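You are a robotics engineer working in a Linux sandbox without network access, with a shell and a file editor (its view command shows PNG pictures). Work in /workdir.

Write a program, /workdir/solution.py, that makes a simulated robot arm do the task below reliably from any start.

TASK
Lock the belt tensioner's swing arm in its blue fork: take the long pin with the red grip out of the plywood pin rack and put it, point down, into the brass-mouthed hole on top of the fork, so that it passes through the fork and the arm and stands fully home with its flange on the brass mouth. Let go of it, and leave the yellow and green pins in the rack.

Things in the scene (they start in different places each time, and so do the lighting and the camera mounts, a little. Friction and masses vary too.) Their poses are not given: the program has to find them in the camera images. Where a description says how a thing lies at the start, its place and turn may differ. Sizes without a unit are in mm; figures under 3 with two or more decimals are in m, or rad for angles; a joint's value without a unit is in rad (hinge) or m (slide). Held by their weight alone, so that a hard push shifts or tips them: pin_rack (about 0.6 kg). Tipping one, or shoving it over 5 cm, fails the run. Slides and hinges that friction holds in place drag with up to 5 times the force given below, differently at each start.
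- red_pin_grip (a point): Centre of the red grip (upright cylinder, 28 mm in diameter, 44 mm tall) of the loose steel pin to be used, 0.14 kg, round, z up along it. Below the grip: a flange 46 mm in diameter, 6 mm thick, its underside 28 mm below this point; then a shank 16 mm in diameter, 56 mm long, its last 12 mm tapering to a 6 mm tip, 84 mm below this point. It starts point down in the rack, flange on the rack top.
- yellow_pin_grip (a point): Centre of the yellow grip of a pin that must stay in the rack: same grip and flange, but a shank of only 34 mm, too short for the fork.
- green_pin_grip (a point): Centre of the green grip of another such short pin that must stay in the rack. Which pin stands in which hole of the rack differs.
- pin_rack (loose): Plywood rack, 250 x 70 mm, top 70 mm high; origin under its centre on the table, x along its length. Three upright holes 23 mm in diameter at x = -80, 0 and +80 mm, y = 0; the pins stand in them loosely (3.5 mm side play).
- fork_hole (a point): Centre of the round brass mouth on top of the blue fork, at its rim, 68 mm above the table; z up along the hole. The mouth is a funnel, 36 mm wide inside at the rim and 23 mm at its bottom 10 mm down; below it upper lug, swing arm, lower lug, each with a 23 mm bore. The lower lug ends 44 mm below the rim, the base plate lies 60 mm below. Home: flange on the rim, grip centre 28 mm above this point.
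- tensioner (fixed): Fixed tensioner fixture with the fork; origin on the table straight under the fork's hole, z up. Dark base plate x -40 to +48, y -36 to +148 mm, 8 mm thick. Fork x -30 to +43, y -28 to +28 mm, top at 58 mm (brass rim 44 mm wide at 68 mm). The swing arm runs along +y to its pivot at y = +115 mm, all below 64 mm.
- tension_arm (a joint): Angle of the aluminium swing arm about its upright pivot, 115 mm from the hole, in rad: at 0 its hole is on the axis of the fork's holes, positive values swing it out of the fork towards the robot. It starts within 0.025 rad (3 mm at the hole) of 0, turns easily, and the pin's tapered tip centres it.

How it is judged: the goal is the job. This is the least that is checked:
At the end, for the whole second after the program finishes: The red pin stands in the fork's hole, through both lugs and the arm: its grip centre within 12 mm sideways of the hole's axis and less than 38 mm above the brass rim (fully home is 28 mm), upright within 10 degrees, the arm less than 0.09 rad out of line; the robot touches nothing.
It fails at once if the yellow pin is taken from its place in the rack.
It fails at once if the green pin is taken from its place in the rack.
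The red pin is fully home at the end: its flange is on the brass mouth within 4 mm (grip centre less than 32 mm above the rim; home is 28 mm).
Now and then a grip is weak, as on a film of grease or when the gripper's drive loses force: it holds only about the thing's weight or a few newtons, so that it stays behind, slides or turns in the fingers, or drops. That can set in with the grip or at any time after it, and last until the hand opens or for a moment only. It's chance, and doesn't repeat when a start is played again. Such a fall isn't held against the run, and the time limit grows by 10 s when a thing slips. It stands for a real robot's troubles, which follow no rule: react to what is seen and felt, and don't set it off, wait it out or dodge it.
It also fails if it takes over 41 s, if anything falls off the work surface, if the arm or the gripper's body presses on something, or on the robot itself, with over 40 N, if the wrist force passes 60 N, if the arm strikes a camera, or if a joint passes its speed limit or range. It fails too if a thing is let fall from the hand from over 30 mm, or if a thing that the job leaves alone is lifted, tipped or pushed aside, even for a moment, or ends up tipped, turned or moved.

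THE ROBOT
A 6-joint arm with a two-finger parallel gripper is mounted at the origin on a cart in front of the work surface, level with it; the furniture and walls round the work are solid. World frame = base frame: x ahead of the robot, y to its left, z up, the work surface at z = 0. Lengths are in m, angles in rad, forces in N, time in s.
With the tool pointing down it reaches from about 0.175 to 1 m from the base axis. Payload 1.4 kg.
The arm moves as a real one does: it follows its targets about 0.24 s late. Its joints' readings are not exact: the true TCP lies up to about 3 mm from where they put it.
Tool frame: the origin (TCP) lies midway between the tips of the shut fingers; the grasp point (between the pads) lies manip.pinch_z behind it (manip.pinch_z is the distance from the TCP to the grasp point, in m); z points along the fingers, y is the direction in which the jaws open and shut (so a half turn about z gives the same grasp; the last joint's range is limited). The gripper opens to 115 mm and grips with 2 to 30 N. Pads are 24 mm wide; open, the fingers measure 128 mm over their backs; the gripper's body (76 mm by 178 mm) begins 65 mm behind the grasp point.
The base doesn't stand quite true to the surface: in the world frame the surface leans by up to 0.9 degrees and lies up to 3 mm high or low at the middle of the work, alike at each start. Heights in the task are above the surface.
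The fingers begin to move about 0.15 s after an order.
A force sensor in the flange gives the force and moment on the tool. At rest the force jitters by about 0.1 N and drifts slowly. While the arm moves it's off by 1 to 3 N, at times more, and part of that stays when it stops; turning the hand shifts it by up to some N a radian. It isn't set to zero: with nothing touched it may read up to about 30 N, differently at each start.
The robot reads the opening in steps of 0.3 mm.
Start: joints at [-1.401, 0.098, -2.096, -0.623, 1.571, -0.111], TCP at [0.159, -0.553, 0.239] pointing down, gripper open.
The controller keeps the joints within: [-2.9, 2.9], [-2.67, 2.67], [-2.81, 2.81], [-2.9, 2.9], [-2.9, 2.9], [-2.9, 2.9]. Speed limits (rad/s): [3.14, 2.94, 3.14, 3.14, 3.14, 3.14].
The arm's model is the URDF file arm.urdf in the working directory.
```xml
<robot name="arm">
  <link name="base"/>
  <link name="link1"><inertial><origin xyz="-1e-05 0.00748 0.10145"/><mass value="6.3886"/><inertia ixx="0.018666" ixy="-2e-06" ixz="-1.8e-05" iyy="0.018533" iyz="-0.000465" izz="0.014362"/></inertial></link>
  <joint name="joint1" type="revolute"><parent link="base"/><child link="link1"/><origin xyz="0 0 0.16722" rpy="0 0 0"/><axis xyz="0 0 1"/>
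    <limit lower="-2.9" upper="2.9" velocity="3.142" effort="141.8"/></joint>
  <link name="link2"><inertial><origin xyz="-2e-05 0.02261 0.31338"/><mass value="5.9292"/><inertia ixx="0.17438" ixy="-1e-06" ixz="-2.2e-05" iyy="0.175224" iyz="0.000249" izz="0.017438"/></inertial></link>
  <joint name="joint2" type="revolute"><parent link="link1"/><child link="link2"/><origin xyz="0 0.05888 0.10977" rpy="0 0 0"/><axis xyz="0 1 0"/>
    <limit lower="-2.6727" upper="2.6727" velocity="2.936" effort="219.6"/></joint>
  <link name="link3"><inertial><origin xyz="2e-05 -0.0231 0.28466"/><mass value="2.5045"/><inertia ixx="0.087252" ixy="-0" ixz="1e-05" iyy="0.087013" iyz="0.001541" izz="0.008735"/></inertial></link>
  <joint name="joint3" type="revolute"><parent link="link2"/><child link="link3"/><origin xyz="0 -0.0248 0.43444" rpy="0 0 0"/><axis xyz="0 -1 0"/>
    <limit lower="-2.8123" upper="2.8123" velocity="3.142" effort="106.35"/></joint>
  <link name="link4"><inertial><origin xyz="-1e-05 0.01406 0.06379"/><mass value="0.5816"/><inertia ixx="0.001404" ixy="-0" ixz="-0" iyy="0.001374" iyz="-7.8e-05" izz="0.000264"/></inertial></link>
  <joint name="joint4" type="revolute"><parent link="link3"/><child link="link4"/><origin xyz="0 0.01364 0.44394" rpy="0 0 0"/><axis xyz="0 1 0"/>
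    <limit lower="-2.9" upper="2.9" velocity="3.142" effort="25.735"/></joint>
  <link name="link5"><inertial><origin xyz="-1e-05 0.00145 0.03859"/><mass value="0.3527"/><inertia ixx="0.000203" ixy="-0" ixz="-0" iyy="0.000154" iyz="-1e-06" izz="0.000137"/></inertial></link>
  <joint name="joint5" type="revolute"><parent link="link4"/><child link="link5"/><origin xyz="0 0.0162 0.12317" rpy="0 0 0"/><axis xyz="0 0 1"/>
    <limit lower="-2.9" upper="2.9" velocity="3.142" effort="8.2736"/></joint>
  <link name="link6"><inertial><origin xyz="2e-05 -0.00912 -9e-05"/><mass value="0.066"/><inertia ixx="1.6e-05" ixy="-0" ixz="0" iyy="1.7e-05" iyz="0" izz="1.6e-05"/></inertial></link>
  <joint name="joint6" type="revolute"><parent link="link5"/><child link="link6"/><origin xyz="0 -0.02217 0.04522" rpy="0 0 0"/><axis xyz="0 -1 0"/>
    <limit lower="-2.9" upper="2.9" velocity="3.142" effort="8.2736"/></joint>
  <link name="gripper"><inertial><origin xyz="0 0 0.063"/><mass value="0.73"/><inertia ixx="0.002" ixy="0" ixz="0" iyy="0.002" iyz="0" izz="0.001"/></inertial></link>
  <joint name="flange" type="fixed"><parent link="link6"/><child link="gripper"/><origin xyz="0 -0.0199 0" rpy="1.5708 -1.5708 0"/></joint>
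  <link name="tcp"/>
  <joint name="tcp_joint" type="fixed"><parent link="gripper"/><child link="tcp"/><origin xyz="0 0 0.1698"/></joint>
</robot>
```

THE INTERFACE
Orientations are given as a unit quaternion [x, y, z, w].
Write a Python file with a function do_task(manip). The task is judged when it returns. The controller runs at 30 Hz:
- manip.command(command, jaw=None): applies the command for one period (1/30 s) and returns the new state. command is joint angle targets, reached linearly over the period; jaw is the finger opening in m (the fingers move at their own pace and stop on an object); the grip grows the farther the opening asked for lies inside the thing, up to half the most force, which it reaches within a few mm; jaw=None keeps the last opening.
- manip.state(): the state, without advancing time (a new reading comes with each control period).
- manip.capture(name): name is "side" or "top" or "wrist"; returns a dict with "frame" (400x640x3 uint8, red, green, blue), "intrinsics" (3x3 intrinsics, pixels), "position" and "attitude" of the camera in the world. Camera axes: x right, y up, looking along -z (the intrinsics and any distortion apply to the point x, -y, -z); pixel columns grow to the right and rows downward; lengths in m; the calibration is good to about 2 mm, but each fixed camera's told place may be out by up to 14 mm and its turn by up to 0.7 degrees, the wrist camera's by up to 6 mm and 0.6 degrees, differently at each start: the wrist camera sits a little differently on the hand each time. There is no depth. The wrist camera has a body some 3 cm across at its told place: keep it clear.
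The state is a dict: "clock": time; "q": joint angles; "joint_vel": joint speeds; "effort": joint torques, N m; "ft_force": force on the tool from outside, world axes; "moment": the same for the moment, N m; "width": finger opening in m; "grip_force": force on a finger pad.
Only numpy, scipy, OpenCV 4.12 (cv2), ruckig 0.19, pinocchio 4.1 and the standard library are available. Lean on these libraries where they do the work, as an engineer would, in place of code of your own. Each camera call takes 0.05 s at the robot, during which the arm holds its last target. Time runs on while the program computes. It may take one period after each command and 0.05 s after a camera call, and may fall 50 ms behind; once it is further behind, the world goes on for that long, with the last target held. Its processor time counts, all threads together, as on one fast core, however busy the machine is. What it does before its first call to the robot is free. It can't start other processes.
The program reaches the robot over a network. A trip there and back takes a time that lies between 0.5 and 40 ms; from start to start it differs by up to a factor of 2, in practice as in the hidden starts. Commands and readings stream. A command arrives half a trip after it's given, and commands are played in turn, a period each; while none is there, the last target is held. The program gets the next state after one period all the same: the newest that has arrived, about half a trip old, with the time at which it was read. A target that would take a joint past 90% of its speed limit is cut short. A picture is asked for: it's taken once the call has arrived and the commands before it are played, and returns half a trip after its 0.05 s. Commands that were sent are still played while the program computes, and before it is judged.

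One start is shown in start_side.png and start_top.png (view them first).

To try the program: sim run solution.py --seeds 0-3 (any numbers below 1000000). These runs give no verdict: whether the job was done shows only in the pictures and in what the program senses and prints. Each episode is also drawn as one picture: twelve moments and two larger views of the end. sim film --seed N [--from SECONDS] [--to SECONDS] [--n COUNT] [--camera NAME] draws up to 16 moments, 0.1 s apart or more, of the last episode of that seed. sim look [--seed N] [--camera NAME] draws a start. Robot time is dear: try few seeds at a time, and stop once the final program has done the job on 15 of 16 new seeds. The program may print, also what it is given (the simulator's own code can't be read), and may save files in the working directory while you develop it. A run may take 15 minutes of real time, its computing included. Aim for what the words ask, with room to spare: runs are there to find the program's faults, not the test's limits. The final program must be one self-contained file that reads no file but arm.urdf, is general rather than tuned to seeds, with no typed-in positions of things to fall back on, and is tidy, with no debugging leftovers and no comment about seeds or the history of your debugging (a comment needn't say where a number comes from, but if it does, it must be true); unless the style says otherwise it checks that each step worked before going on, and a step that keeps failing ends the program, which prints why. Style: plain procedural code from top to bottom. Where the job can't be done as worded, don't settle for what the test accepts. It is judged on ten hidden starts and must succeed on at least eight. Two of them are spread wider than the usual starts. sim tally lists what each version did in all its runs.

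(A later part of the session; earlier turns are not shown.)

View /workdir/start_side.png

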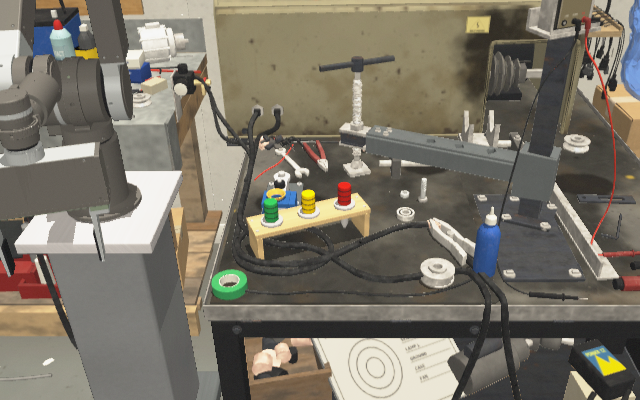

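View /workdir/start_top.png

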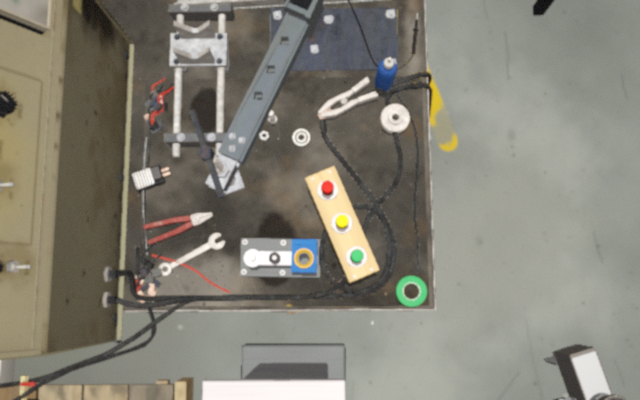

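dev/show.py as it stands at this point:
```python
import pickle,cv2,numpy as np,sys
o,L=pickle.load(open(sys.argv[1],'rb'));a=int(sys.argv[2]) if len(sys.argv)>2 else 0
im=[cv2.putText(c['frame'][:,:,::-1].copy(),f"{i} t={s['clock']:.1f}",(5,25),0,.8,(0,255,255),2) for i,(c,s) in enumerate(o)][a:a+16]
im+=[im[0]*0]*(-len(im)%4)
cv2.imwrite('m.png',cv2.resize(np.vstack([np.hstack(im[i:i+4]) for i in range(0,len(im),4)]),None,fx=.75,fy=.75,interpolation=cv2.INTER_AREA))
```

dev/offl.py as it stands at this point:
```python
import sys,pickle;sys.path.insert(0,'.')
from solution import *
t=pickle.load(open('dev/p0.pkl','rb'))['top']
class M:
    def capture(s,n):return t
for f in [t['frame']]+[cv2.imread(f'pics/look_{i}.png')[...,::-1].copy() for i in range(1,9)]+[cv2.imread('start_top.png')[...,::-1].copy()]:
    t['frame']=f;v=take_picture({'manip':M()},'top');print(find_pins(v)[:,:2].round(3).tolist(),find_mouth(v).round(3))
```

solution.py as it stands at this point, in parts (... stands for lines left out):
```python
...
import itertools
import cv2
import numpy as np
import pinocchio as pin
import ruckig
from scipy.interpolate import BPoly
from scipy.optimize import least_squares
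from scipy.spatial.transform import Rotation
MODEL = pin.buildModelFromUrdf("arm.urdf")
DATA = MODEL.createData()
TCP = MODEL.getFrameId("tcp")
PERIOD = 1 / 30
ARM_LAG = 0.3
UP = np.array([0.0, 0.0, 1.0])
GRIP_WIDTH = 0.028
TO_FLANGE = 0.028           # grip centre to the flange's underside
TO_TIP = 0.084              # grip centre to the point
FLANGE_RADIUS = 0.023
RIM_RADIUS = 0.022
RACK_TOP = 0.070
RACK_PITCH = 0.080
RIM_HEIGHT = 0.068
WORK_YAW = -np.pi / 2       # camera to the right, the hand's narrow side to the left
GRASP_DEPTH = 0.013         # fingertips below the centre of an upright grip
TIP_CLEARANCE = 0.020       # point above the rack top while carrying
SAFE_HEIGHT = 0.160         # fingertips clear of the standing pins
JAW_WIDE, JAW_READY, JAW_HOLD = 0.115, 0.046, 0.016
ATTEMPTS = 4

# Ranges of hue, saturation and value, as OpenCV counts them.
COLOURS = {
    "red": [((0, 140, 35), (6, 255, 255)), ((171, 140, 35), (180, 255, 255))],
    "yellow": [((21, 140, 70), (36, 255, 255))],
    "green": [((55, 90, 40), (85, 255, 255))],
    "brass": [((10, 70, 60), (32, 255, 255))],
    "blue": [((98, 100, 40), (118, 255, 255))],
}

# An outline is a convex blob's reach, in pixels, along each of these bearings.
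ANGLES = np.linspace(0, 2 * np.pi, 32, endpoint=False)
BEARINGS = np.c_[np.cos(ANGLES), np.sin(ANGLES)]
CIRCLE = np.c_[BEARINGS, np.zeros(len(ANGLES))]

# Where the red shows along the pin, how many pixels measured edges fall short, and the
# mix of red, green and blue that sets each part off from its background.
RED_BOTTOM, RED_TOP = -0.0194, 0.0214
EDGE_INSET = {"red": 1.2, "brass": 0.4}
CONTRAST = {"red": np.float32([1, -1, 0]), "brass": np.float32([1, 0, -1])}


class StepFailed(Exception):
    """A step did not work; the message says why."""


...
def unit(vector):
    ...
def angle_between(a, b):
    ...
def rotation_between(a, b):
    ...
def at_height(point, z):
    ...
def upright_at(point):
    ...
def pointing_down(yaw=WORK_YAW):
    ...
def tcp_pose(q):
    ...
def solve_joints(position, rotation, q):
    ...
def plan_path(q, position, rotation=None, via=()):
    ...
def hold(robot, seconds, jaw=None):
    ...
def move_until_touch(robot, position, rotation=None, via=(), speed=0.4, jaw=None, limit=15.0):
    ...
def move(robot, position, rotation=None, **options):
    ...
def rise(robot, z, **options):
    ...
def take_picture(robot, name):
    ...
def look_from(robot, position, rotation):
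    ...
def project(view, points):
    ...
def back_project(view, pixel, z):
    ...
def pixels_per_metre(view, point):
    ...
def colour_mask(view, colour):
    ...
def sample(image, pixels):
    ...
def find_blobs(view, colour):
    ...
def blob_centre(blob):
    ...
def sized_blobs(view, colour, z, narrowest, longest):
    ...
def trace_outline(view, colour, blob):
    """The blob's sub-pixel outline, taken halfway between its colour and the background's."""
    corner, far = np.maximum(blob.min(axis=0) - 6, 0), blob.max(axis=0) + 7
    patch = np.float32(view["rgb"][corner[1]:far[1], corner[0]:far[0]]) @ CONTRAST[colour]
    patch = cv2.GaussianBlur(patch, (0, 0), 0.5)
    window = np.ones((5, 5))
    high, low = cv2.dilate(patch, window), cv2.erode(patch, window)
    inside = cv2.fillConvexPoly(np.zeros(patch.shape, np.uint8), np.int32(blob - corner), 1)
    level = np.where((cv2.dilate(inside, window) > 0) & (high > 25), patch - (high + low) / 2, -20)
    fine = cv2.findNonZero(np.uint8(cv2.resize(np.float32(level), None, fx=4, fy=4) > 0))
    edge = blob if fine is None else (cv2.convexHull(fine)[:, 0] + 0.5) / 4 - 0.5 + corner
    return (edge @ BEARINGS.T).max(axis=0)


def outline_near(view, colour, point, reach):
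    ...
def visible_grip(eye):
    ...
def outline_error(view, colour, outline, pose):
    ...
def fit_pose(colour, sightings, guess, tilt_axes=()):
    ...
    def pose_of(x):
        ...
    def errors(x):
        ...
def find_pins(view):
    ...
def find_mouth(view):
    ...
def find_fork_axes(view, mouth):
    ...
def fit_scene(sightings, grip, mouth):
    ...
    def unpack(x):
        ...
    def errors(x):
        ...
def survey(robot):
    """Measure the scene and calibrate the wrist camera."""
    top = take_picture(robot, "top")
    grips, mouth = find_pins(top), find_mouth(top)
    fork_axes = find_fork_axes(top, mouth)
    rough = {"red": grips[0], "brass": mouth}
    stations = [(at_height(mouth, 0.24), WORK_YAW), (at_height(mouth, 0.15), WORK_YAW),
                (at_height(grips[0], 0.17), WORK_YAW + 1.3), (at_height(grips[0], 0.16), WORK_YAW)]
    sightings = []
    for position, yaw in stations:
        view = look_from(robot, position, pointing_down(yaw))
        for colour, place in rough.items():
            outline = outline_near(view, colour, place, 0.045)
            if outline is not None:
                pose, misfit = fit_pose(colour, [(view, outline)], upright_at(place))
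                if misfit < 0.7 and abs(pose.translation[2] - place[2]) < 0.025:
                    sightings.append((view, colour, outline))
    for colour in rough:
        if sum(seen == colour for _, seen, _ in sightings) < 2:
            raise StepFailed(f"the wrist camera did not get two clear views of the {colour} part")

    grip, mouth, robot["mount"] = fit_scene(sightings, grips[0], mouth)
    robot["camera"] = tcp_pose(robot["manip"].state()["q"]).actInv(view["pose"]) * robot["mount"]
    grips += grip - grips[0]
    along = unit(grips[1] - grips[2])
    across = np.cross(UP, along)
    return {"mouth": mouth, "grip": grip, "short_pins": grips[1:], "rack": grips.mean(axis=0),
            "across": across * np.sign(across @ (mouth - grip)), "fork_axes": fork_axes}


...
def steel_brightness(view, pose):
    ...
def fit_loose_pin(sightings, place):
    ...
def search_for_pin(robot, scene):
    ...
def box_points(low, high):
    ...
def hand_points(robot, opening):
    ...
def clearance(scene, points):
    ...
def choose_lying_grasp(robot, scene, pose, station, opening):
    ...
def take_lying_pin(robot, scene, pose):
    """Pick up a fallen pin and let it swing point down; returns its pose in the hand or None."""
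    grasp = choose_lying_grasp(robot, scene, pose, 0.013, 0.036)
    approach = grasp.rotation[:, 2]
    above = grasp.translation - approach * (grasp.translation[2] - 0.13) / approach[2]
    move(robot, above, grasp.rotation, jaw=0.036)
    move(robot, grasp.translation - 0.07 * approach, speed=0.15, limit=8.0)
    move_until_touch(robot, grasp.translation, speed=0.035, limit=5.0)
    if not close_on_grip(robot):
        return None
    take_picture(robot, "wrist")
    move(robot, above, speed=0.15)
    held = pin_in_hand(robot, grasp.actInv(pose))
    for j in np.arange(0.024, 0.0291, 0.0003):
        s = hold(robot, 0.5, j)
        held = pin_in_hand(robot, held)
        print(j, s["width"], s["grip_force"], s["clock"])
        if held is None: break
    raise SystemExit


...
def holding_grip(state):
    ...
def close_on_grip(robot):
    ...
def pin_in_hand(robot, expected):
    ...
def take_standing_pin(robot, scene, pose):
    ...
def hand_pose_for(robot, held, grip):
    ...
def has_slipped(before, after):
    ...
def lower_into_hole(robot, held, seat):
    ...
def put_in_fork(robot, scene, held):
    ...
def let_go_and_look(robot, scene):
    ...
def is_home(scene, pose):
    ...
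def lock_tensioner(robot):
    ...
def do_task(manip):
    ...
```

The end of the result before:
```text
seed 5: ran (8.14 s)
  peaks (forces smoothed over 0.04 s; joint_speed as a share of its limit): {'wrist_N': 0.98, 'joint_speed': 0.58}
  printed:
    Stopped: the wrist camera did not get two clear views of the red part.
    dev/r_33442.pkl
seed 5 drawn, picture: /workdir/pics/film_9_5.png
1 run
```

```bash
cd /workdir; python dev/show.py dev/r_33442.pkl 1; cat > dev/chk.py <<'E'
import sys,pickle;sys.path.insert(0,'.')
from solution import *
np.set_printoptions(precision=1,suppress=True,linewidth=160)
for f in sys.argv[1:]:
  o,L=pickle.load(open(f,'rb'));print(f)
  class M:
    def capture(s,n):return s.c
  m=M();r=dict(manip=m,mount=pin.SE3.Identity())
  def V(i,n='wrist'):m.c=o[i][0];return take_picture(r,n)
  t=V(0,'top');R=dict(red=find_pins(t)[0],brass=find_mouth(t))
  for c,P in R.items():
    for i in range(1,5):
      v=V(i);ol=outline_near(v,c,P,.045)
      if ol is None:print(c,i,None);continue
      p,e=fit_pose(c,[(v,ol)],upright_at(P));print(c,i,(p.translation-P)*1e3,round(e,2))
E
python dev/chk.py dev/r_33442.pkl dev/r_34704.pkl dev/r_35343.pkl
```

View /workdir/m.png

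```text
dev/r_33442.pkl
red 1 None
red 2 None
red 3 [13.8 -2.  -1.8] 1.02
red 4 [ 7.8 -1.8  1.4] 0.99
brass 1 [ 3.  -3.9 -0.4] 0.12
brass 2 [ 2.9 -3.1 -2.1] 0.16
brass 3 None
brass 4 [ 17.1 -12.6  11.8] 1.37
dev/r_34704.pkl
red 1 [-9.3  2.9 -3.4] 0.43
red 2 [-9.9  2.4 -6.5] 0.85
red 3 [-11.8  -1.7  -0.5] 0.4
red 4 [-8.2  1.7  7.2] 0.95
brass 1 [-9.9  1.7  5.7] 0.15
brass 2 [-9.8  2.7  2.4] 0.18
brass 3 [-11.3  -4.2   4.1] 0.59
brass 4 [-9.1 -1.2  6. ] 0.68
dev/r_35343.pkl
red 1 [ 18.3 -15.    6.3] 0.23
red 2 None
red 3 [ 13.9 -14.4   2.3] 0.27
red 4 [ 18.2 -17.2   7.5] 0.89
brass 1 [ 19.  -15.2   3.8] 0.12
brass 2 [ 18.8 -14.7   2.2] 0.17
brass 3 [ 13.8 -14.1   3.8] 0.32
brass 4 [ 21.2 -20.6  11.2] 1.01
```

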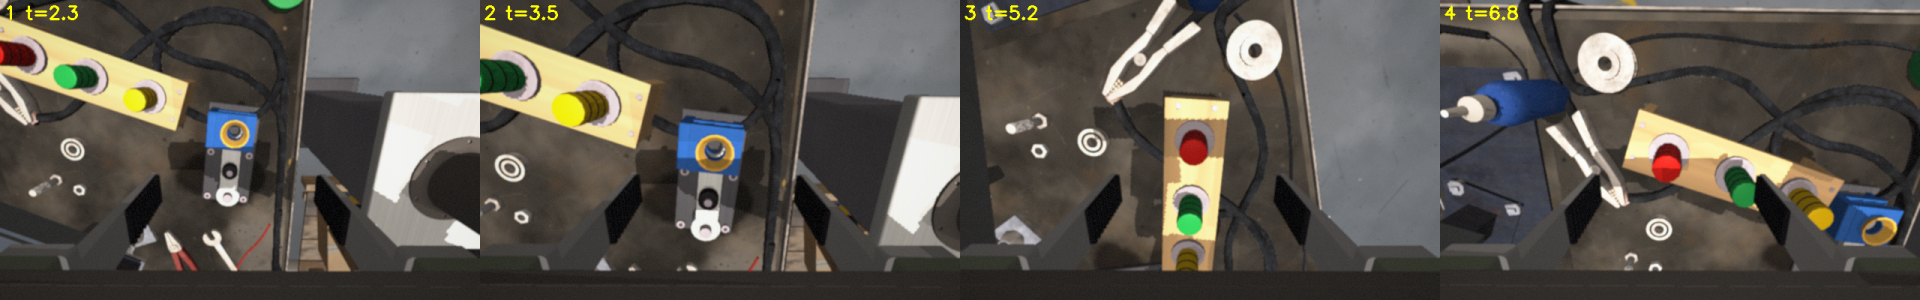

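```bash
cd /workdir; cat > dev/chk2.py <<'E'
import sys,pickle;sys.path.insert(0,'.')
from solution import *
np.set_printoptions(precision=1,suppress=True,linewidth=200)
ims=[]
for f,i in [('33442',3),('33442',4),('34704',4),('35343',4)]:
  o,L=pickle.load(open(f'dev/r_{f}.pkl','rb'))
  class M:
    def capture(s,n):return s.c
  m=M();r=dict(manip=m,mount=pin.SE3.Identity())
  def V(i,n='wrist'):m.c=o[i][0];return take_picture(r,n)
  P=find_pins(V(0,'top'))[0];v=V(i);ol=outline_near(v,'red',P,.045);p,e=fit_pose('red',[(v,ol)],upright_at(P));print(outline_error(v,'red',ol,p))
  u=project(v,p.translation)[0].astype(int)-36;im=cv2.resize(v['rgb'][u[1]:u[1]+72,u[0]:u[0]+72,::-1],None,fx=6,fy=6,interpolation=0)
  for b,h in zip(BEARINGS,ol):
    c=b*(h-b@u);t=np.array([-b[1],b[0]])*200;cv2.line(im,*[tuple(int(x) for x in (c+s*t+.5)*6) for s in(1,-1)],(0,255,0),1)
  ims.append(im)
cv2.imwrite('m.png',np.hstack(ims))
E
python dev/chk2.py
```

View /workdir/m.png

```text
[-1.7 -2.4 -2.4 -1.7 -0.3  1.4  1.4  1.   1.   0.7  0.5  0.5  0.2 -0.1 -0.8 -0.8 -1.1 -1.4 -0.3 -0.3  0.1 -0.   0.1  0.4  0.2  0.3  0.8  0.7  1.1  0.8  0.8  0.4]
[-2.  -1.6 -0.9  0.6 -0.5 -1.4 -1.4 -0.7  0.9  1.9  1.1  1.   0.5  0.2  0.4 -0.2 -0.5 -1.6 -0.7 -1.  -0.8 -0.4 -0.3 -0.3  0.4  0.3  0.9  1.1  1.3  1.1  1.   0.5]
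[ 1.2  1.3  1.8  1.7 -0.3 -1.7 -2.3 -2.  -0.7  0.9  0.5  0.5  0.5  0.1  0.4  0.4  0.1  0.9  0.7  0.5 -0.2 -0.3 -0.4 -0.5 -0.2 -0.6 -0.6 -0.7 -0.7 -0.2  0.5  0.8]
[-0.8 -2.9 -2.3 -0.9  1.2  1.1  1.1  0.2 -0.  -0.1 -0.4 -0.2  0.5  0.5  0.2 -0.1 -0.1 -0.6 -0.5 -0.7 -0.5 -0.2 -0.5 -0.2  0.8  0.2  0.1  0.5  0.9  0.7  0.8  1.1]
```

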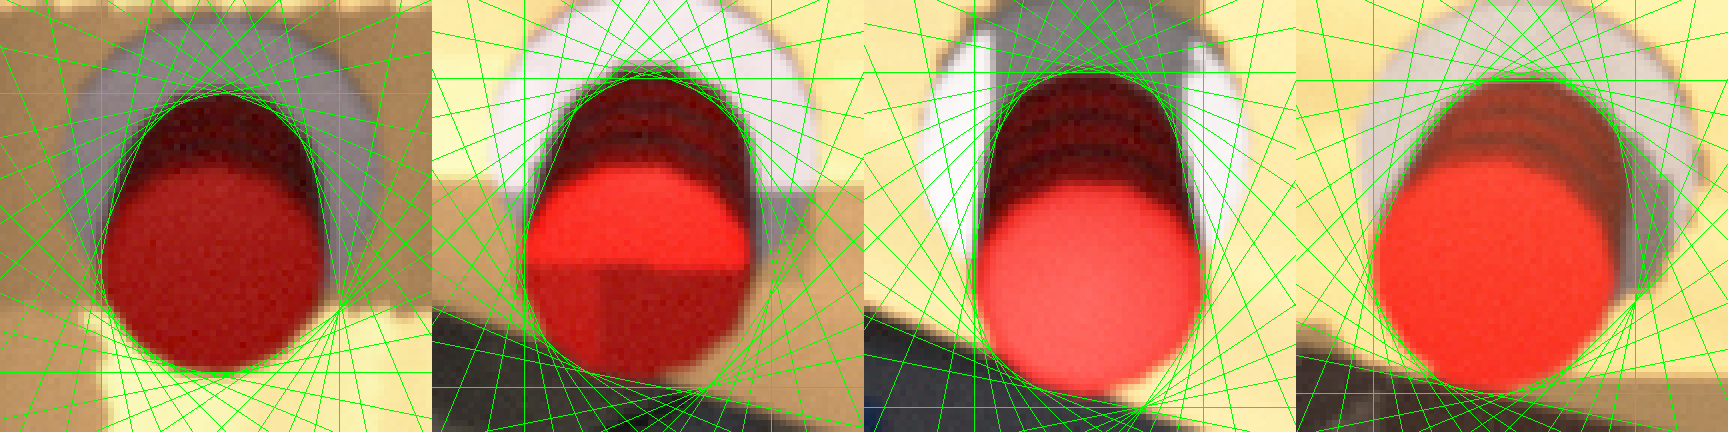

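```bash
cd /workdir; python - <<'E'
s=open('solution.py').read()
s=s.replace('np.float32([1, -1, 0])','np.float32([1, -1.6, 0.6])')
s=s.replace('[((0, 140, 35), (6, 255, 255)), ((171, 140, 35), (180, 255, 255))]','[((0, 105, 35), (8, 255, 255)), ((171, 105, 35), (180, 255, 255))]')
a=s.index("    fine = cv2.findNonZero");b=s.index("    return (edge @")
s=s[:a]+'''    fine = np.uint8(cv2.resize(np.float32(level), None, fx=4, fy=4) > 0)
    pieces, _ = cv2.findContours(fine, cv2.RETR_EXTERNAL, cv2.CHAIN_APPROX_SIMPLE)
    pieces = [piece[:, 0] for piece in pieces if cv2.contourArea(piece) > 200]
    edge = (np.vstack(pieces) + 0.5) / 4 - 0.5 + corner if pieces else blob
'''+s[b:]
open('solution.py','w').write(s)
E
python dev/chk2.py; python dev/chk.py dev/r_33442.pkl dev/r_34704.pkl dev/r_35343.pkl dev/r_36364.pkl; for s in $(seq 100 139); do sim look --seed $s --camera top >/dev/null; done
cat > dev/offl.py <<'E'
import sys,pickle,glob;sys.path.insert(0,'.')
from solution import *
t=pickle.load(open('dev/p0.pkl','rb'))['top']
class M:
    def capture(s,n):return t
for i in list(range(1,9))+list(range(11,51)):
    t['frame']=cv2.imread(f'pics/look_{i}.png')[...,::-1].copy();v=take_picture({'manip':M()},'top')
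    try:
        P=find_pins(v);m=find_mouth(v);A=find_fork_axes(v,m)
        print(i,P[0,:2].round(3),m[:2].round(3),round(np.degrees(np.arctan2(A[1,0],A[0,0]))),[np.median(sample(v['hsv'],project(v,p+.02*UP+.006*CIRCLE)),0).astype(int).tolist() for p in P],np.median(sample(v['hsv'],project(v,m+.017*CIRCLE)),0),sample(colour_mask(v,'blue'),project(v,m+.027*CIRCLE)).mean())
    except StepFailed as e:print(i,e)
E
python dev/offl.py
```

View /workdir/m.png

```text
[-0.4 -0.3 -0.3 -0.1  0.3  0.1  0.2  0.   0.2  0.2  0.2  0.3  0.4  0.  -0.6 -0.5 -0.5 -0.8  0.2  0.1  0.3  0.2  0.2  0.4  0.  -0.   0.3  0.   0.2 -0.  -0.5 -0.3]
[-0.7 -0.1  0.2  0.1  0.4  0.5  0.5 -0.1 -0.2  0.1 -0.3 -0.1 -0.1 -0.1  0.4 -0.   0.  -0.8  0.1 -0.2 -0.2  0.1  0.1  0.1  0.5  0.3  0.3  0.3  0.1 -0.5 -0.6 -0.5]
[ 0.4  0.3  0.6  0.5  0.7  0.7  0.4 -0.4 -0.7 -0.5 -0.8 -0.6 -0.4 -0.3  0.2  0.3  0.2  1.1  1.1  0.9  0.1 -0.  -0.2 -0.2 -0.2 -0.5 -0.4 -0.6 -0.8 -0.3  0.1  0.3]
[ 0.3 -0.2  0.3  0.3  0.6  0.2  0.2 -0.6 -0.7 -0.7 -0.8 -0.4  0.5  0.7  0.6  0.4  0.5  0.1  0.1 -0.3 -0.1 -0.1 -0.5 -0.4  0.  -0.2 -0.2  0.   0.3 -0.  -0.   0.3]
dev/r_33442.pkl
red 1 None
red 2 None
red 3 [12.  -1.5 -6.2] 0.31
red 4 [ 8.3  0.1 -7.1] 0.34
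brass 1 [ 3.  -3.9 -0.4] 0.12
brass 2 [ 2.9 -3.1 -2.1] 0.16
brass 3 None
brass 4 [11.5 -7.7  5.8] 1.08
dev/r_34704.pkl
red 1 [-10.4   1.9  -3.4] 0.43
red 2 [-10.9   1.5  -5.9] 0.79
red 3 [-12.9  -2.7  -0.4] 0.41
red 4 [-9.1  1.4  3.7] 0.54
brass 1 [-9.9  1.7  5.7] 0.15
brass 2 [-9.8  2.7  2.4] 0.18
brass 3 [-11.6  -3.3   1.9] 0.24
brass 4 [-9.4  1.3  2.1] 0.31
dev/r_35343.pkl
red 1 [ 17.5 -14.4   6.8] 0.29
red 2 None
red 3 [ 14.  -14.    3.7] 0.25
red 4 [ 18.3 -16.4   5.7] 0.4
brass 1 [ 19.  -15.2   3.8] 0.12
brass 2 [ 18.8 -14.7   2.2] 0.17
brass 3 [ 13.8 -14.1   3.8] 0.32
brass 4 [ 18.8 -15.3   2.6] 0.26
dev/r_36364.pkl
red 1 [-2.3  4.4  1.7] 0.33
red 2 [-3.3  4.4  2.1] 0.37
red 3 [-5.8  0.2  4.1] 0.23
red 4 [-4.1  3.7  5.7] 0.36
brass 1 [-4.8  3.6  5.5] 0.15
brass 2 [-5.8  4.7  2.5] 0.15
brass 3 [-5.5 -2.1  8. ] 0.29
brass 4 [-5.   2.   5.2] 0.34
1 [ 0.595 -0.221] [ 0.494 -0.095] 14 [[3, 212, 255], [30, 255, 255], [68, 165, 208]] [ 19.  148.  210.5] 0.8125
2 [ 0.561 -0.195] [ 0.57  -0.091] -10 [[2, 210, 243], [29, 255, 255], [69, 161, 204]] [ 20. 136. 215.] 0.78125
3 [ 0.595 -0.206] [ 0.546 -0.077] 3 [[2, 178, 255], [30, 188, 255], [70, 135, 240]] [ 21.  140.  214.5] 0.8125
4 [ 0.551 -0.148] [ 0.488 -0.049] -11 [[2, 174, 255], [30, 249, 255], [71, 150, 241]] [ 22.  125.5 230. ] 0.875
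5 [ 0.691 -0.188] [ 0.428 -0.09 ] -5 [[3, 187, 255], [30, 177, 255], [70, 138, 251]] [ 24. 142. 238.] 0.875
6 [ 0.648 -0.234] [ 0.591 -0.128] -5 [[2, 169, 242], [30, 172, 241], [68, 124, 224]] [ 21.  128.  202.5] 0.71875
7 [ 0.585 -0.214] [ 0.55  -0.107] -6 [[2, 174, 255], [30, 212, 255], [71, 155, 235]] [ 22.  132.5 220. ] 0.78125
8 [ 0.622 -0.223] [ 0.494 -0.111] 9 [[3, 191, 255], [30, 203, 255], [69, 144, 245]] [ 21.  137.  212.5] 0.6875
11 [ 0.577 -0.158] [ 0.488 -0.05 ] -14 [[5, 180, 255], [30, 176, 255], [65, 109, 235]] [ 22. 115. 218.] 0.53125
12 [ 0.484 -0.259] [ 0.515 -0.112] 0 [[2, 192, 255], [30, 208, 255], [70, 150, 223]] [ 21. 135. 225.] 0.90625
13 [ 0.576 -0.155] [ 0.436 -0.087] -5 [[3, 173, 236], [29, 201, 255], [67, 133, 205]] [ 21.  111.5 201.5] 0.75
14 [ 0.426 -0.183] [ 0.512 -0.037] 9 [[2, 175, 255], [30, 239, 255], [72, 159, 240]] [ 23. 121. 226.] 0.96875
15 [ 0.545 -0.201] [ 0.46  -0.108] -11 [[2, 183, 253], [30, 225, 255], [71, 147, 211]] [ 22. 143. 225.] 0.90625
16 [ 0.483 -0.258] [ 0.46  -0.147] 2 [[3, 153, 255], [30, 207, 255], [70, 137, 240]] [ 23.  134.5 213. ] 0.8125
17 [ 0.524 -0.223] [ 0.494 -0.043] -2 [[1, 204, 214], [27, 255, 233], [71, 176, 224]] [ 21.  131.  214.5] 0.75
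18 [ 0.576 -0.197] [ 0.492 -0.064] 7 [[2, 199, 255], [30, 254, 255], [72, 157, 238]] [ 21.  118.5 206. ] 0.78125
19 [ 0.649 -0.167] [ 0.488 -0.08 ] -6 [[2, 209, 255], [30, 255, 255], [70, 162, 208]] [ 22.  130.5 213.5] 0.78125
20 [ 0.483 -0.172] [ 0.433 -0.078] -7 [[2, 167, 255], [30, 163, 255], [71, 135, 230]] [ 20.  133.5 229. ] 0.84375
21 [ 0.529 -0.24 ] [ 0.56  -0.135] -3 [[3, 215, 255], [29, 255, 255], [70, 168, 209]] [ 21. 134. 210.] 0.78125
22 [ 0.545 -0.191] [ 0.503 -0.089] 6 [[3, 205, 255], [30, 255, 255], [69, 160, 174]] [ 22.  133.5 242.5] 0.875
23 [ 0.635 -0.261] [ 0.537 -0.111] -13 [[2, 212, 255], [30, 255, 255], [71, 164, 226]] [ 20.5 138.  227. ] 0.90625
24 [ 0.514 -0.25 ] [ 0.499 -0.14 ] -1 [[3, 162, 255], [30, 187, 255], [69, 115, 228]] [ 22. 116. 219.] 0.84375
25 [ 0.661 -0.217] [ 0.491 -0.068] 5 [[2, 186, 255], [30, 210, 254], [71, 152, 241]] [ 21.5 128.5 215. ] 0.90625
26 [ 0.515 -0.273] [ 0.583 -0.146] 8 [[2, 192, 255], [30, 244, 255], [70, 147, 245]] [ 23. 130. 230.] 0.875
27 [ 0.496 -0.183] [ 0.57  -0.076] 11 [[4, 155, 255], [30, 166, 255], [60, 91, 225]] [ 20.  132.  221.5] 0.78125
28 [ 0.643 -0.221] [ 0.518 -0.106] -6 [[2, 215, 249], [30, 255, 255], [71, 166, 231]] [ 21.  135.  231.5] 0.875
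29 [ 0.632 -0.246] [ 0.425 -0.065] -10 [[2, 204, 255], [28, 255, 255], [71, 170, 222]] [ 21. 133. 210.] 0.8125
30 [ 0.545 -0.141] [ 0.482 -0.049] -9 [[2, 158, 255], [30, 162, 255], [71, 142, 232]] [ 21. 124. 201.] 0.875
31 [ 0.459 -0.161] [ 0.53  -0.064] 5 [[2, 163, 255], [30, 184, 255], [71, 137, 236]] [ 21. 139. 219.] 0.84375
32 [ 0.513 -0.163] [ 0.439 -0.054] 3 [[4, 189, 255], [30, 255, 255], [66, 133, 226]] [ 21.  118.5 209. ] 0.84375
33 [ 0.617 -0.224] [ 0.542 -0.087] -7 [[4, 175, 255], [28, 208, 255], [61, 102, 213]] [ 20.5 122.5 210. ] 0.71875
34 [ 0.523 -0.153] [ 0.447 -0.054] -10 [[2, 211, 255], [29, 255, 255], [70, 174, 204]] [ 20.5 139.5 227.5] 0.71875
35 [ 0.543 -0.277] [ 0.515 -0.081] 7 [[2, 193, 255], [30, 255, 255], [70, 142, 234]] [ 20. 144. 212.] 0.875
36 [ 0.534 -0.169] [ 0.473 -0.072] -11 [[6, 174, 255], [30, 185, 255], [64, 112, 215]] [ 21.  127.5 211.5] 0.8125
37 [ 0.557 -0.189] [ 0.533 -0.068] 13 [[2, 209, 255], [28, 255, 255], [71, 170, 206]] [ 22.  138.  197.5] 0.6875
38 [ 0.695 -0.177] [ 0.555 -0.057] 12 [[2, 183, 255], [29, 205, 255], [68, 134, 223]] [ 21. 131. 210.] 0.875
39 [ 0.668 -0.157] [ 0.549 -0.074] 0 [[2, 193, 255], [29, 255, 255], [71, 158, 236]] [ 21.  125.5 233.5] 0.875
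40 [ 0.67  -0.153] [ 0.457 -0.049] 9 [[2, 186, 255], [30, 204, 255], [70, 151, 216]] [ 21.  149.5 208. ] 0.84375
41 [ 0.538 -0.148] [ 0.514 -0.051] 0 [[2, 151, 255], [30, 160, 255], [71, 130, 245]] [ 23.  129.  222.5] 0.84375
42 [ 0.641 -0.145] [ 0.505 -0.075] -11 [[2, 200, 254], [30, 234, 255], [69, 145, 203]] [ 22. 155. 208.] 0.90625
43 [ 0.551 -0.237] [ 0.519 -0.089] 8 [[3, 219, 255], [30, 255, 255], [70, 169, 230]] [ 21. 146. 226.] 0.9375
44 [ 0.516 -0.145] [ 0.477 -0.052] 3 [[5, 196, 255], [30, 255, 255], [66, 129, 215]] [ 21. 126. 231.] 0.84375
45 [ 0.541 -0.234] [ 0.492 -0.067] 8 [[4, 201, 255], [30, 222, 255], [69, 149, 232]] [ 22.  140.  215.5] 0.84375
46 [ 0.494 -0.181] [ 0.528 -0.069] 12 [[3, 204, 255], [29, 255, 255], [65, 138, 212]] [ 20.  133.  210.5] 0.59375
47 [ 0.626 -0.229] [ 0.478 -0.075] -6 [[2, 189, 255], [30, 191, 255], [70, 149, 227]] [ 21.  126.  222.5] 0.8125
48 [ 0.61  -0.162] [ 0.532 -0.08 ] 5 [[3, 187, 255], [30, 255, 255], [70, 141, 242]] [ 22.  136.5 218.5] 0.78125
49 [ 0.452 -0.242] [ 0.457 -0.089] 11 [[4, 165, 255], [30, 192, 255], [64, 105, 217]] [ 20.  110.5 220. ] 0.84375
50 [ 0.437 -0.177] [ 0.455 -0.059] -14 [[3, 178, 255], [30, 255, 255], [69, 134, 236]] [ 21. 120. 230.] 0.75
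```

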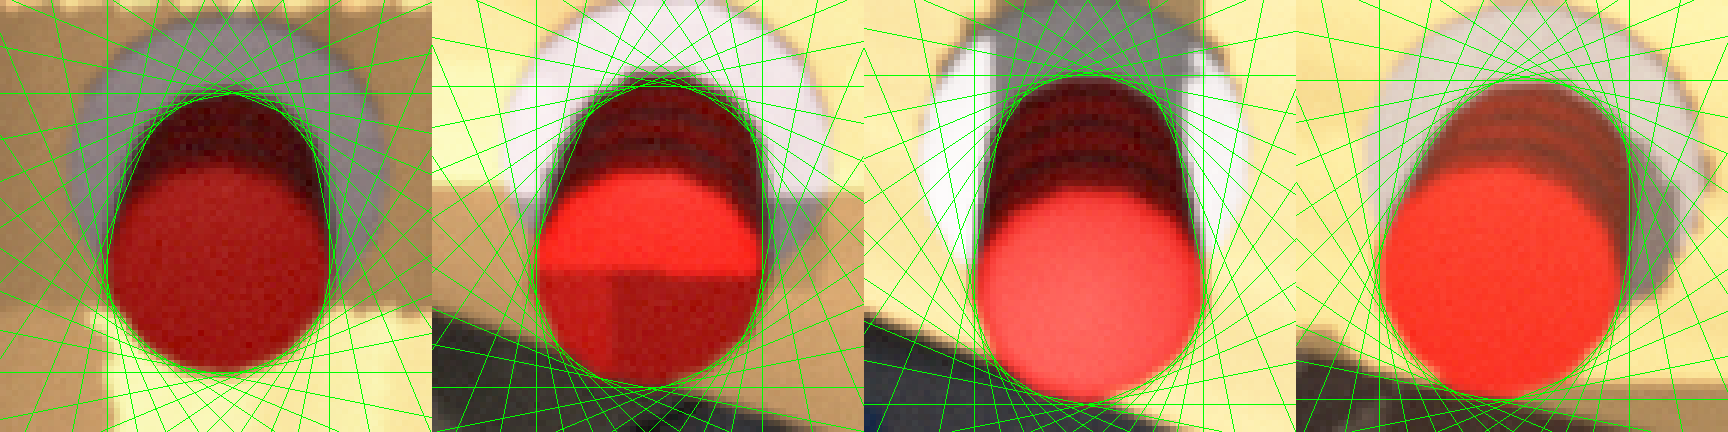

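```bash
cd /workdir; python - <<'E'
s=open('solution.py').read()
s=s.replace('((0, 105, 35), (8, 255, 255))','((0, 105, 35), (9, 255, 255))').replace('((21, 140, 70), (36, 255, 255))','((23, 120, 70), (36, 255, 255))').replace('((55, 90, 40), (85, 255, 255))','((48, 60, 40), (85, 255, 255))')
a=s.index("    stations = [");b=s.index("    for colour in rough:\n")
s=s[:a]+'''    stations = [("brass", 0.24, 0.0), ("brass", 0.15, 0.0), ("red", 0.17, 1.3), ("red", 0.16, 0.0)]
    sightings = []
    for below, height, turn in stations:
        view = look_from(robot, at_height(rough[below], height), pointing_down(WORK_YAW + turn))
        for colour, place in rough.items():
            outline = outline_near(view, colour, place, 0.045)
            if outline is None:
                continue
            pose, misfit = fit_pose(colour, [(view, outline)], upright_at(place))
            # The part that is off to the side may be half hidden by a finger.
            tolerance = 1.5 if colour == below else 0.5
            if misfit < tolerance and abs(pose.translation[2] - place[2]) < 0.025:
                sightings.append((view, colour, outline))
'''+s[b:]
open('solution.py','w').write(s)
E
python dev/offl.py | grep -c '\[\['; (cat solution.py dev/wrap.py dev/drop.py; echo T0=.4) > probe.py && sim run probe.py --seeds 5;  python dev/show.py dev/r_33442.pkl 9
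```

View /workdir/m.png

```text
48
seed 5: ran (34.37 s, 0.1 s of it while the program computed)
  peaks (forces smoothed over 0.04 s; joint_speed as a share of its limit): {'wrist_N': 3.52, 'joint_speed': 0.58}
  printed:
    6.8 fit_scene: [ 0.6869 -0.2069  0.0964] | [ 0.418  -0.1036  0.0677] | [-2.4 -3.   2.4] ax [0.001 0.001 1.   ] 
    10.7 pin_in_hand: [  3.3  -0.4 -18.2] ax [ 0.051  0.    -0.999] 
    10.7 take_standing_pin: [  3.3  -0.4 -18.2] ax [ 0.051  0.    -0.999] 
    13.1 pin_in_hand: None 
    13.1 put_in_fork: None 
    14.8 let_go_and_look: None 
    16.1 fit_loose_pin: [659.3 -64.7  27.4] ax [-0.25   0.961 -0.121] | 0.3627040523038751 
    17.5 fit_loose_pin: [660.8 -60.5  20.9] ax [-0.258  0.96  -0.106] | 0.5751090781129695 
    17.5 search_for_pin: [660.8 -60.5  20.9] ax [-0.258  0.96  -0.106] 
    The pin is not home: its grip is at [ 0.661 -0.06   0.021].
    17.6 choose_lying_grasp: [657.4 -48.   12.5] ax [ 0.  0. -1.] 
    24.4 pin_in_hand: [12.5 -0.3 -6.1] ax [-0.99  0.    0.14] 
    24.9 pin_in_hand: [11.9 -0.5 -5.1] ax [-0.991  0.     0.133] 
    0.024 0.027839 14.84942089766264 24.8583
    25.5 pin_in_hand: [11.5 -0.4 -4.5] ax [-0.992  0.     0.127] 
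    0.024300000000000002 0.027839 14.85010918811895 25.4417
    26.1 pin_in_hand: [11.6 -0.4 -4.7] ax [-0.992  0.     0.127] 
    0.024600000000000004 0.027839 14.850234410259873 26.0167
    26.7 pin_in_hand: [11.7 -0.4 -4.8] ax [-0.992  0.     0.128] 
    0.024900000000000005 0.027839 14.849891089252196 26.5917
    27.2 pin_in_hand: [11.8 -0.4 -5.1] ax [-0.991  0.     0.131] 
    0.025200000000000007 0.027839 14.85002044471912 27.1667
    27.8 pin_in_hand: [11.9 -0.4 -5. ] ax [-0.991  0.     0.131] 
    0.02550000000000001 0.027839 14.849790736916475 27.7417
    28.4 pin_in_hand: [11.5 -0.4 -4.4] ax [-0.992  0.     0.125] 
    0.02580000000000001 0.027839 14.85005211783573 28.3167
    29.0 pin_in_hand: [11.5 -0.4 -4.6] ax [-0.992  0.     0.128] 
    0.026100000000000012 0.027839 14.849879253306426 28.8917
    29.6 pin_in_hand: [11.8 -0.4 -5. ] ax [-0.992  0.     0.129] 
    0.026400000000000014 0.027839 14.850349926855415 29.475
    30.1 pin_in_hand: [11.8 -0.4 -5. ] ax [-0.991  0.     0.132] 
    0.026700000000000015 0.027839 14.850113613065332 30.0583
    30.7 pin_in_hand: [11.7 -0.4 -4.9] ax [-0.992  0.     0.13 ] 
    0.027000000000000017 0.027839 14.850058168522082 30.6417
    31.3 pin_in_hand: [12.6 -0.4 -6.3] ax [-0.99   0.     0.139] 
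    0.02730000000000002 0.027839 14.850043751648627 31.225
    31.9 pin_in_hand: [12.1 -0.4 -5.4] ax [-0.991  0.     0.134] 
    0.02760000000000002 0.027839 14.079696802364197 31.8083
    32.5 pin_in_hand: [12.2 -0.3 -5.2] ax [-0.994  0.     0.11 ] 
    0.027900000000000022 0.028125999999999998 8.725501745939255 32.3917
    33.1 pin_in_hand: None 
    0.028200000000000024 0.028125999999999998 0.0 32.975
    dev/r_33442.pkl
seed 5 drawn, picture: /workdir/pics/film_10_5.png
1 run
```

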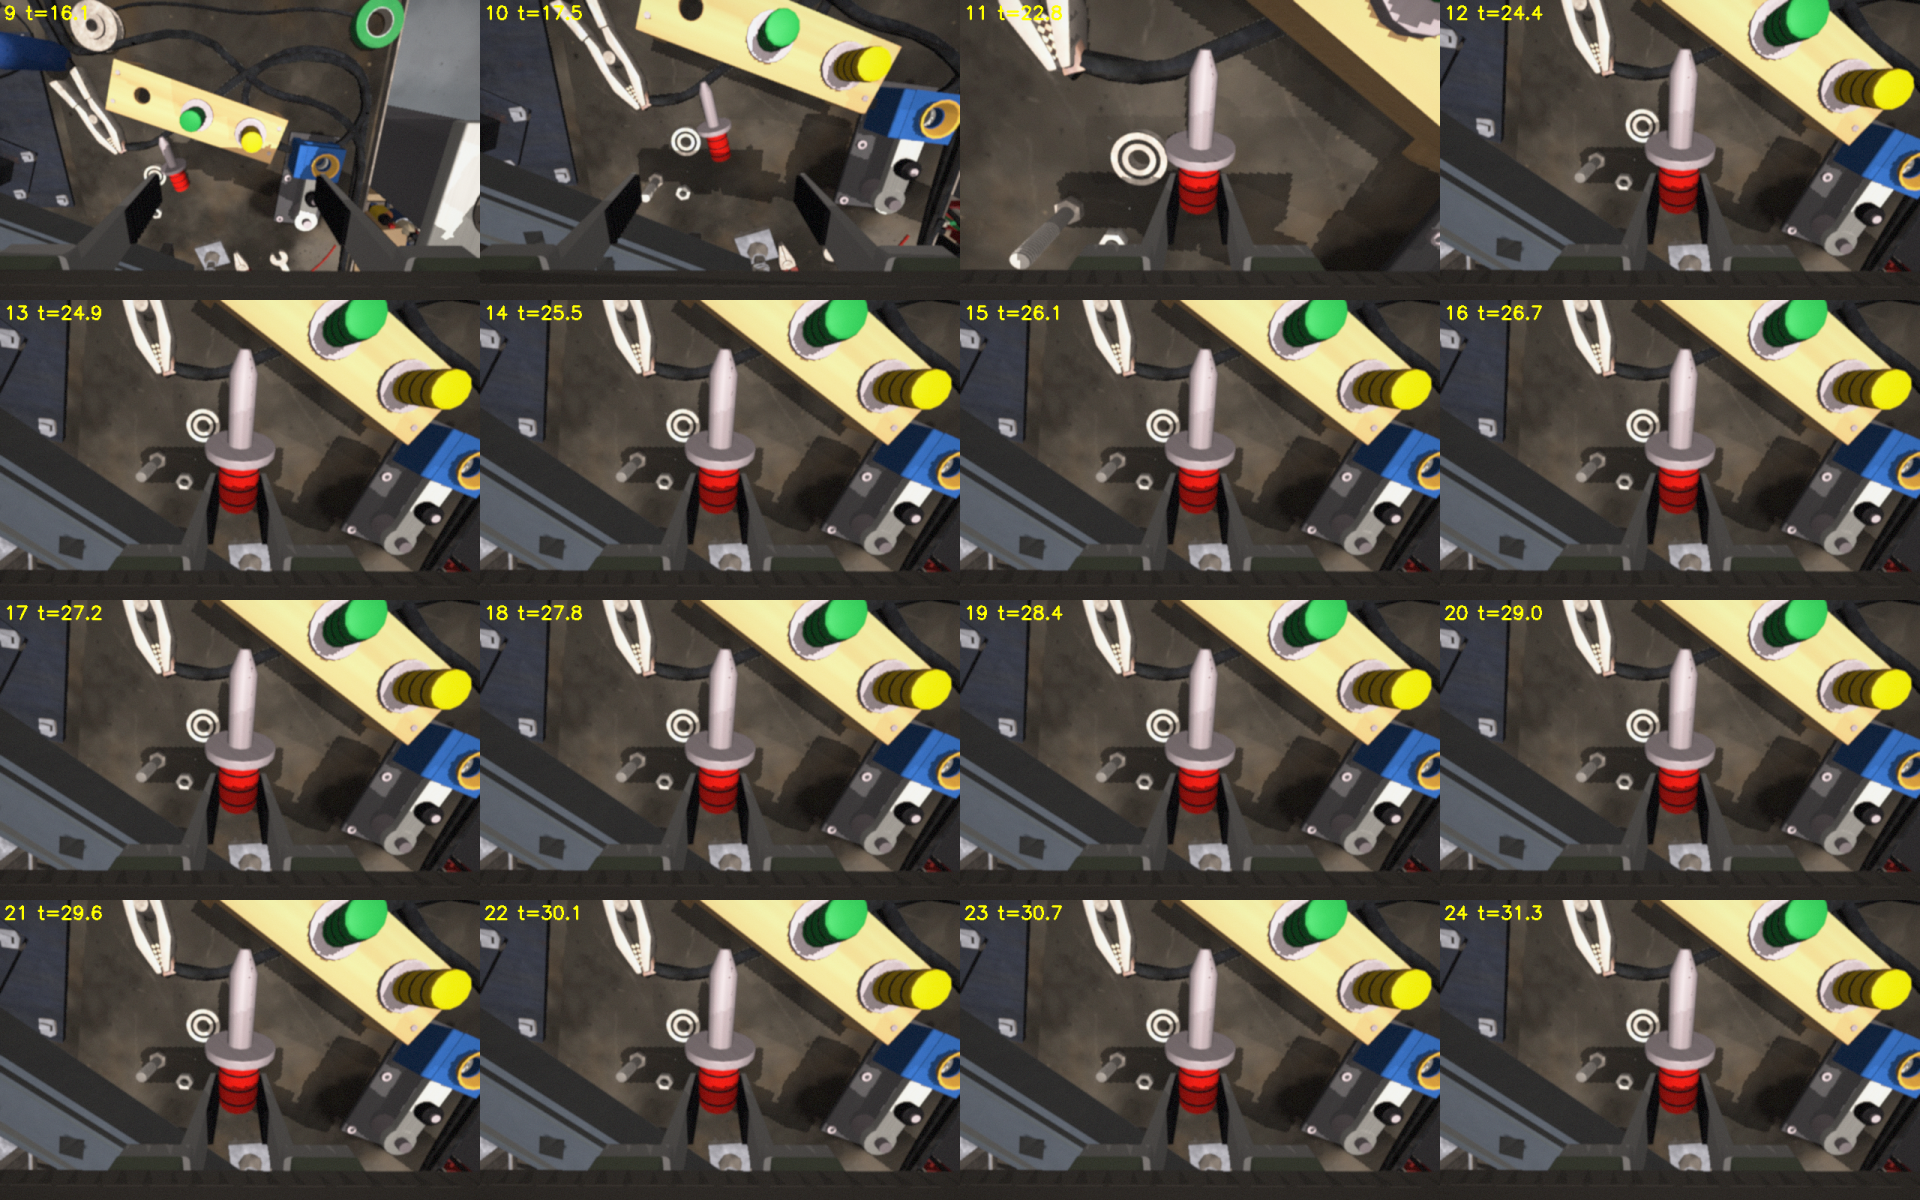

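```bash
cd /workdir; python - <<'E'
import pickle,numpy as np
np.set_printoptions(precision=3,suppress=True,linewidth=160)
o,L=pickle.load(open('dev/r_33442.pkl','rb'))
print(np.array([(x['clock'],j*1e3,x['width']*1e3,x['grip_force'],x['ft_force'][2],*x['moment']) for x,q,j in L[-46:]]))
E
sim film --seed 5 --from 32.4 --to 33.1 --n 8 --camera wrist
```

```text
[[31.225 27.3   27.839 14.85  -3.624 -0.703 -0.067 -0.338]
 [31.342 27.6   27.839 14.85  -3.589 -0.691 -0.06  -0.333]
 [31.375 27.6   27.839 14.85  -3.591 -0.707 -0.058 -0.333]
 [31.408 27.6   27.839 14.85  -3.748 -0.704 -0.053 -0.338]
 [31.442 27.6   27.839 14.85  -3.457 -0.698 -0.054 -0.338]
 [31.475 27.6   27.839 14.85  -3.729 -0.696 -0.058 -0.326]
 [31.508 27.6   27.839 14.397 -3.637 -0.699 -0.063 -0.343]
 [31.542 27.6   27.839 14.19  -3.466 -0.696 -0.061 -0.336]
 [31.575 27.6   27.839 14.119 -3.695 -0.701 -0.057 -0.336]
 [31.608 27.6   27.839 14.097 -3.625 -0.699 -0.052 -0.335]
 [31.642 27.6   27.839 14.088 -3.471 -0.697 -0.063 -0.336]
 [31.675 27.6   27.839 14.085 -3.389 -0.697 -0.06  -0.34 ]
 [31.708 27.6   27.839 14.083 -3.63  -0.696 -0.061 -0.345]
 [31.742 27.6   27.839 14.081 -3.518 -0.692 -0.063 -0.345]
 [31.775 27.6   27.839 14.081 -3.662 -0.695 -0.053 -0.338]
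 [31.808 27.6   27.839 14.08  -3.713 -0.695 -0.051 -0.34 ]
 [31.925 27.9   27.839 14.078 -3.584 -0.7   -0.053 -0.339]
 [31.958 27.9   27.839 14.078 -3.732 -0.692 -0.053 -0.342]
 [31.992 27.9   27.839 14.078 -3.547 -0.698 -0.056 -0.34 ]
 [32.025 27.9   27.839 14.077 -3.372 -0.706 -0.056 -0.332]
 [32.058 27.9   27.839 14.077 -3.475 -0.704 -0.056 -0.34 ]
 [32.092 27.9   28.126 10.912 -3.551 -0.701 -0.054 -0.336]
 [32.125 27.9   28.126  9.486 -3.844 -0.704 -0.056 -0.327]
 [32.158 27.9   28.126  8.995 -3.658 -0.694 -0.059 -0.343]
 [32.192 27.9   28.126  8.825 -3.536 -0.698 -0.053 -0.337]
 [32.225 27.9   28.126  8.762 -3.363 -0.695 -0.058 -0.334]
 [32.258 27.9   28.126  8.738 -3.544 -0.702 -0.068 -0.329]
 [32.292 27.9   28.126  8.73  -3.489 -0.695 -0.063 -0.34 ]
 [32.325 27.9   28.126  8.727 -3.483 -0.694 -0.055 -0.339]
 [32.358 27.9   28.126  8.726 -3.506 -0.7   -0.063 -0.334]
 [32.392 27.9   28.126  8.726 -3.648 -0.706 -0.052 -0.336]
 [32.508 28.2   28.126  8.725 -3.5   -0.706 -0.054 -0.336]
 [32.542 28.2   28.126  8.724 -3.501 -0.702 -0.064 -0.337]
 [32.575 28.2   28.126  8.724 -3.684 -0.702 -0.06  -0.342]
 [32.608 28.2   28.126  8.723 -3.707 -0.707 -0.066 -0.341]
 [32.642 28.2   28.126  8.723 -3.77  -0.701 -0.066 -0.341]
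 [32.675 28.2   28.126  6.312 -3.213 -0.704 -0.059 -0.34 ]
 [32.708 28.2   28.126  0.383 -3.004 -0.728 -0.073 -0.33 ]
 [32.742 28.2   28.126  0.    -2.446 -0.729 -0.067 -0.328]
 [32.775 28.2   28.126  0.    -2.565 -0.73  -0.049 -0.331]
 [32.808 28.2   28.126  0.    -2.477 -0.732 -0.057 -0.333]
 [32.842 28.2   28.126  0.    -2.835 -0.735 -0.073 -0.347]
 [32.875 28.2   28.126  0.    -2.737 -0.741 -0.061 -0.345]
 [32.908 28.2   28.126  0.    -2.608 -0.74  -0.058 -0.344]
 [32.942 28.2   28.126  0.    -2.752 -0.745 -0.061 -0.342]
 [32.975 28.2   28.126  0.    -2.531 -0.741 -0.063 -0.345]]
picture: /workdir/pics/part_0_5.png
```

```bash
cd /workdir; python - <<'E'
s=open('solution.py').read()
s=s.replace("pose, 0.013, 0.036","pose, 0.020, 0.036").replace("0.007 * z","0.009 * z").replace("np.arange(0.024, 0.0291, 0.0003)","np.r_[.0276,.0278,np.arange(0.0279, 0.0283, 0.015e-3)]").replace("hold(robot, 0.5, j)","hold(robot, 0.3, j)").replace('s["clock"])','s["moment"])')
open('solution.py','w').write(s)
E
(cat solution.py dev/wrap.py dev/drop.py; echo T0=.4) > probe.py && sim run probe.py --seeds 5
```

```text
seed 5: ran (27.57 s, 0.09 s of it while the program computed)
  peaks (forces smoothed over 0.04 s; joint_speed as a share of its limit): {'wrist_N': 3.52, 'joint_speed': 0.58}
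  printed:
    6.8 fit_scene: [ 0.6869 -0.2069  0.0964] | [ 0.418  -0.1036  0.0677] | [-2.4 -3.   2.4] ax [0.001 0.001 1.   ] 
    10.7 pin_in_hand: [  3.3  -0.4 -18.2] ax [ 0.051  0.    -0.999] 
    10.7 take_standing_pin: [  3.3  -0.4 -18.2] ax [ 0.051  0.    -0.999] 
    13.1 pin_in_hand: None 
    13.1 put_in_fork: None 
    14.8 let_go_and_look: None 
    16.1 fit_loose_pin: [659.3 -64.7  27.4] ax [-0.25   0.961 -0.121] | 0.3627040523038751 
    17.5 fit_loose_pin: [660.8 -60.5  20.9] ax [-0.258  0.96  -0.106] | 0.5751090781129695 
    17.5 search_for_pin: [660.8 -60.5  20.9] ax [-0.258  0.96  -0.106] 
    The pin is not home: its grip is at [ 0.661 -0.06   0.021].
    17.6 choose_lying_grasp: [655.6 -41.2   9.8] ax [ 0.  0. -1.] 
    24.4 pin_in_hand: [19.7 -0.  -9.2] ax [-0.992  0.     0.127] 
    24.8 pin_in_hand: [ 20.6  -0.  -10.3] ax [-0.993  0.     0.121] 
    0.0276 0.027839 10.431305774013815 [-0.6812 -0.0668 -0.3312]
    25.1 pin_in_hand: [20.6 -0.4 -4.3] ax [-0.921  0.    -0.391] 
    0.0278 0.027839 2.34366774559021 [-0.7326 -0.1119 -0.3341]
    25.5 pin_in_hand: [ 7.8 -0.3 11.1] ax [-0.128  0.    -0.992] 
    0.0279 0.027839 0.7430609688162804 [-0.7407 -0.0759 -0.3389]
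    25.9 pin_in_hand: [14.  -0.2 81. ] ax [ 0.934  0.    -0.359] 
    0.027915000000000002 0.027839 0.0 [-0.7192 -0.0642 -0.3433]
    26.3 pin_in_hand: None 
    0.027930000000000003 0.027839 0.0 [-0.726  -0.0614 -0.3363]
    dev/r_33442.pkl
seed 5 drawn, picture: /workdir/pics/film_11_5.png
1 run
```

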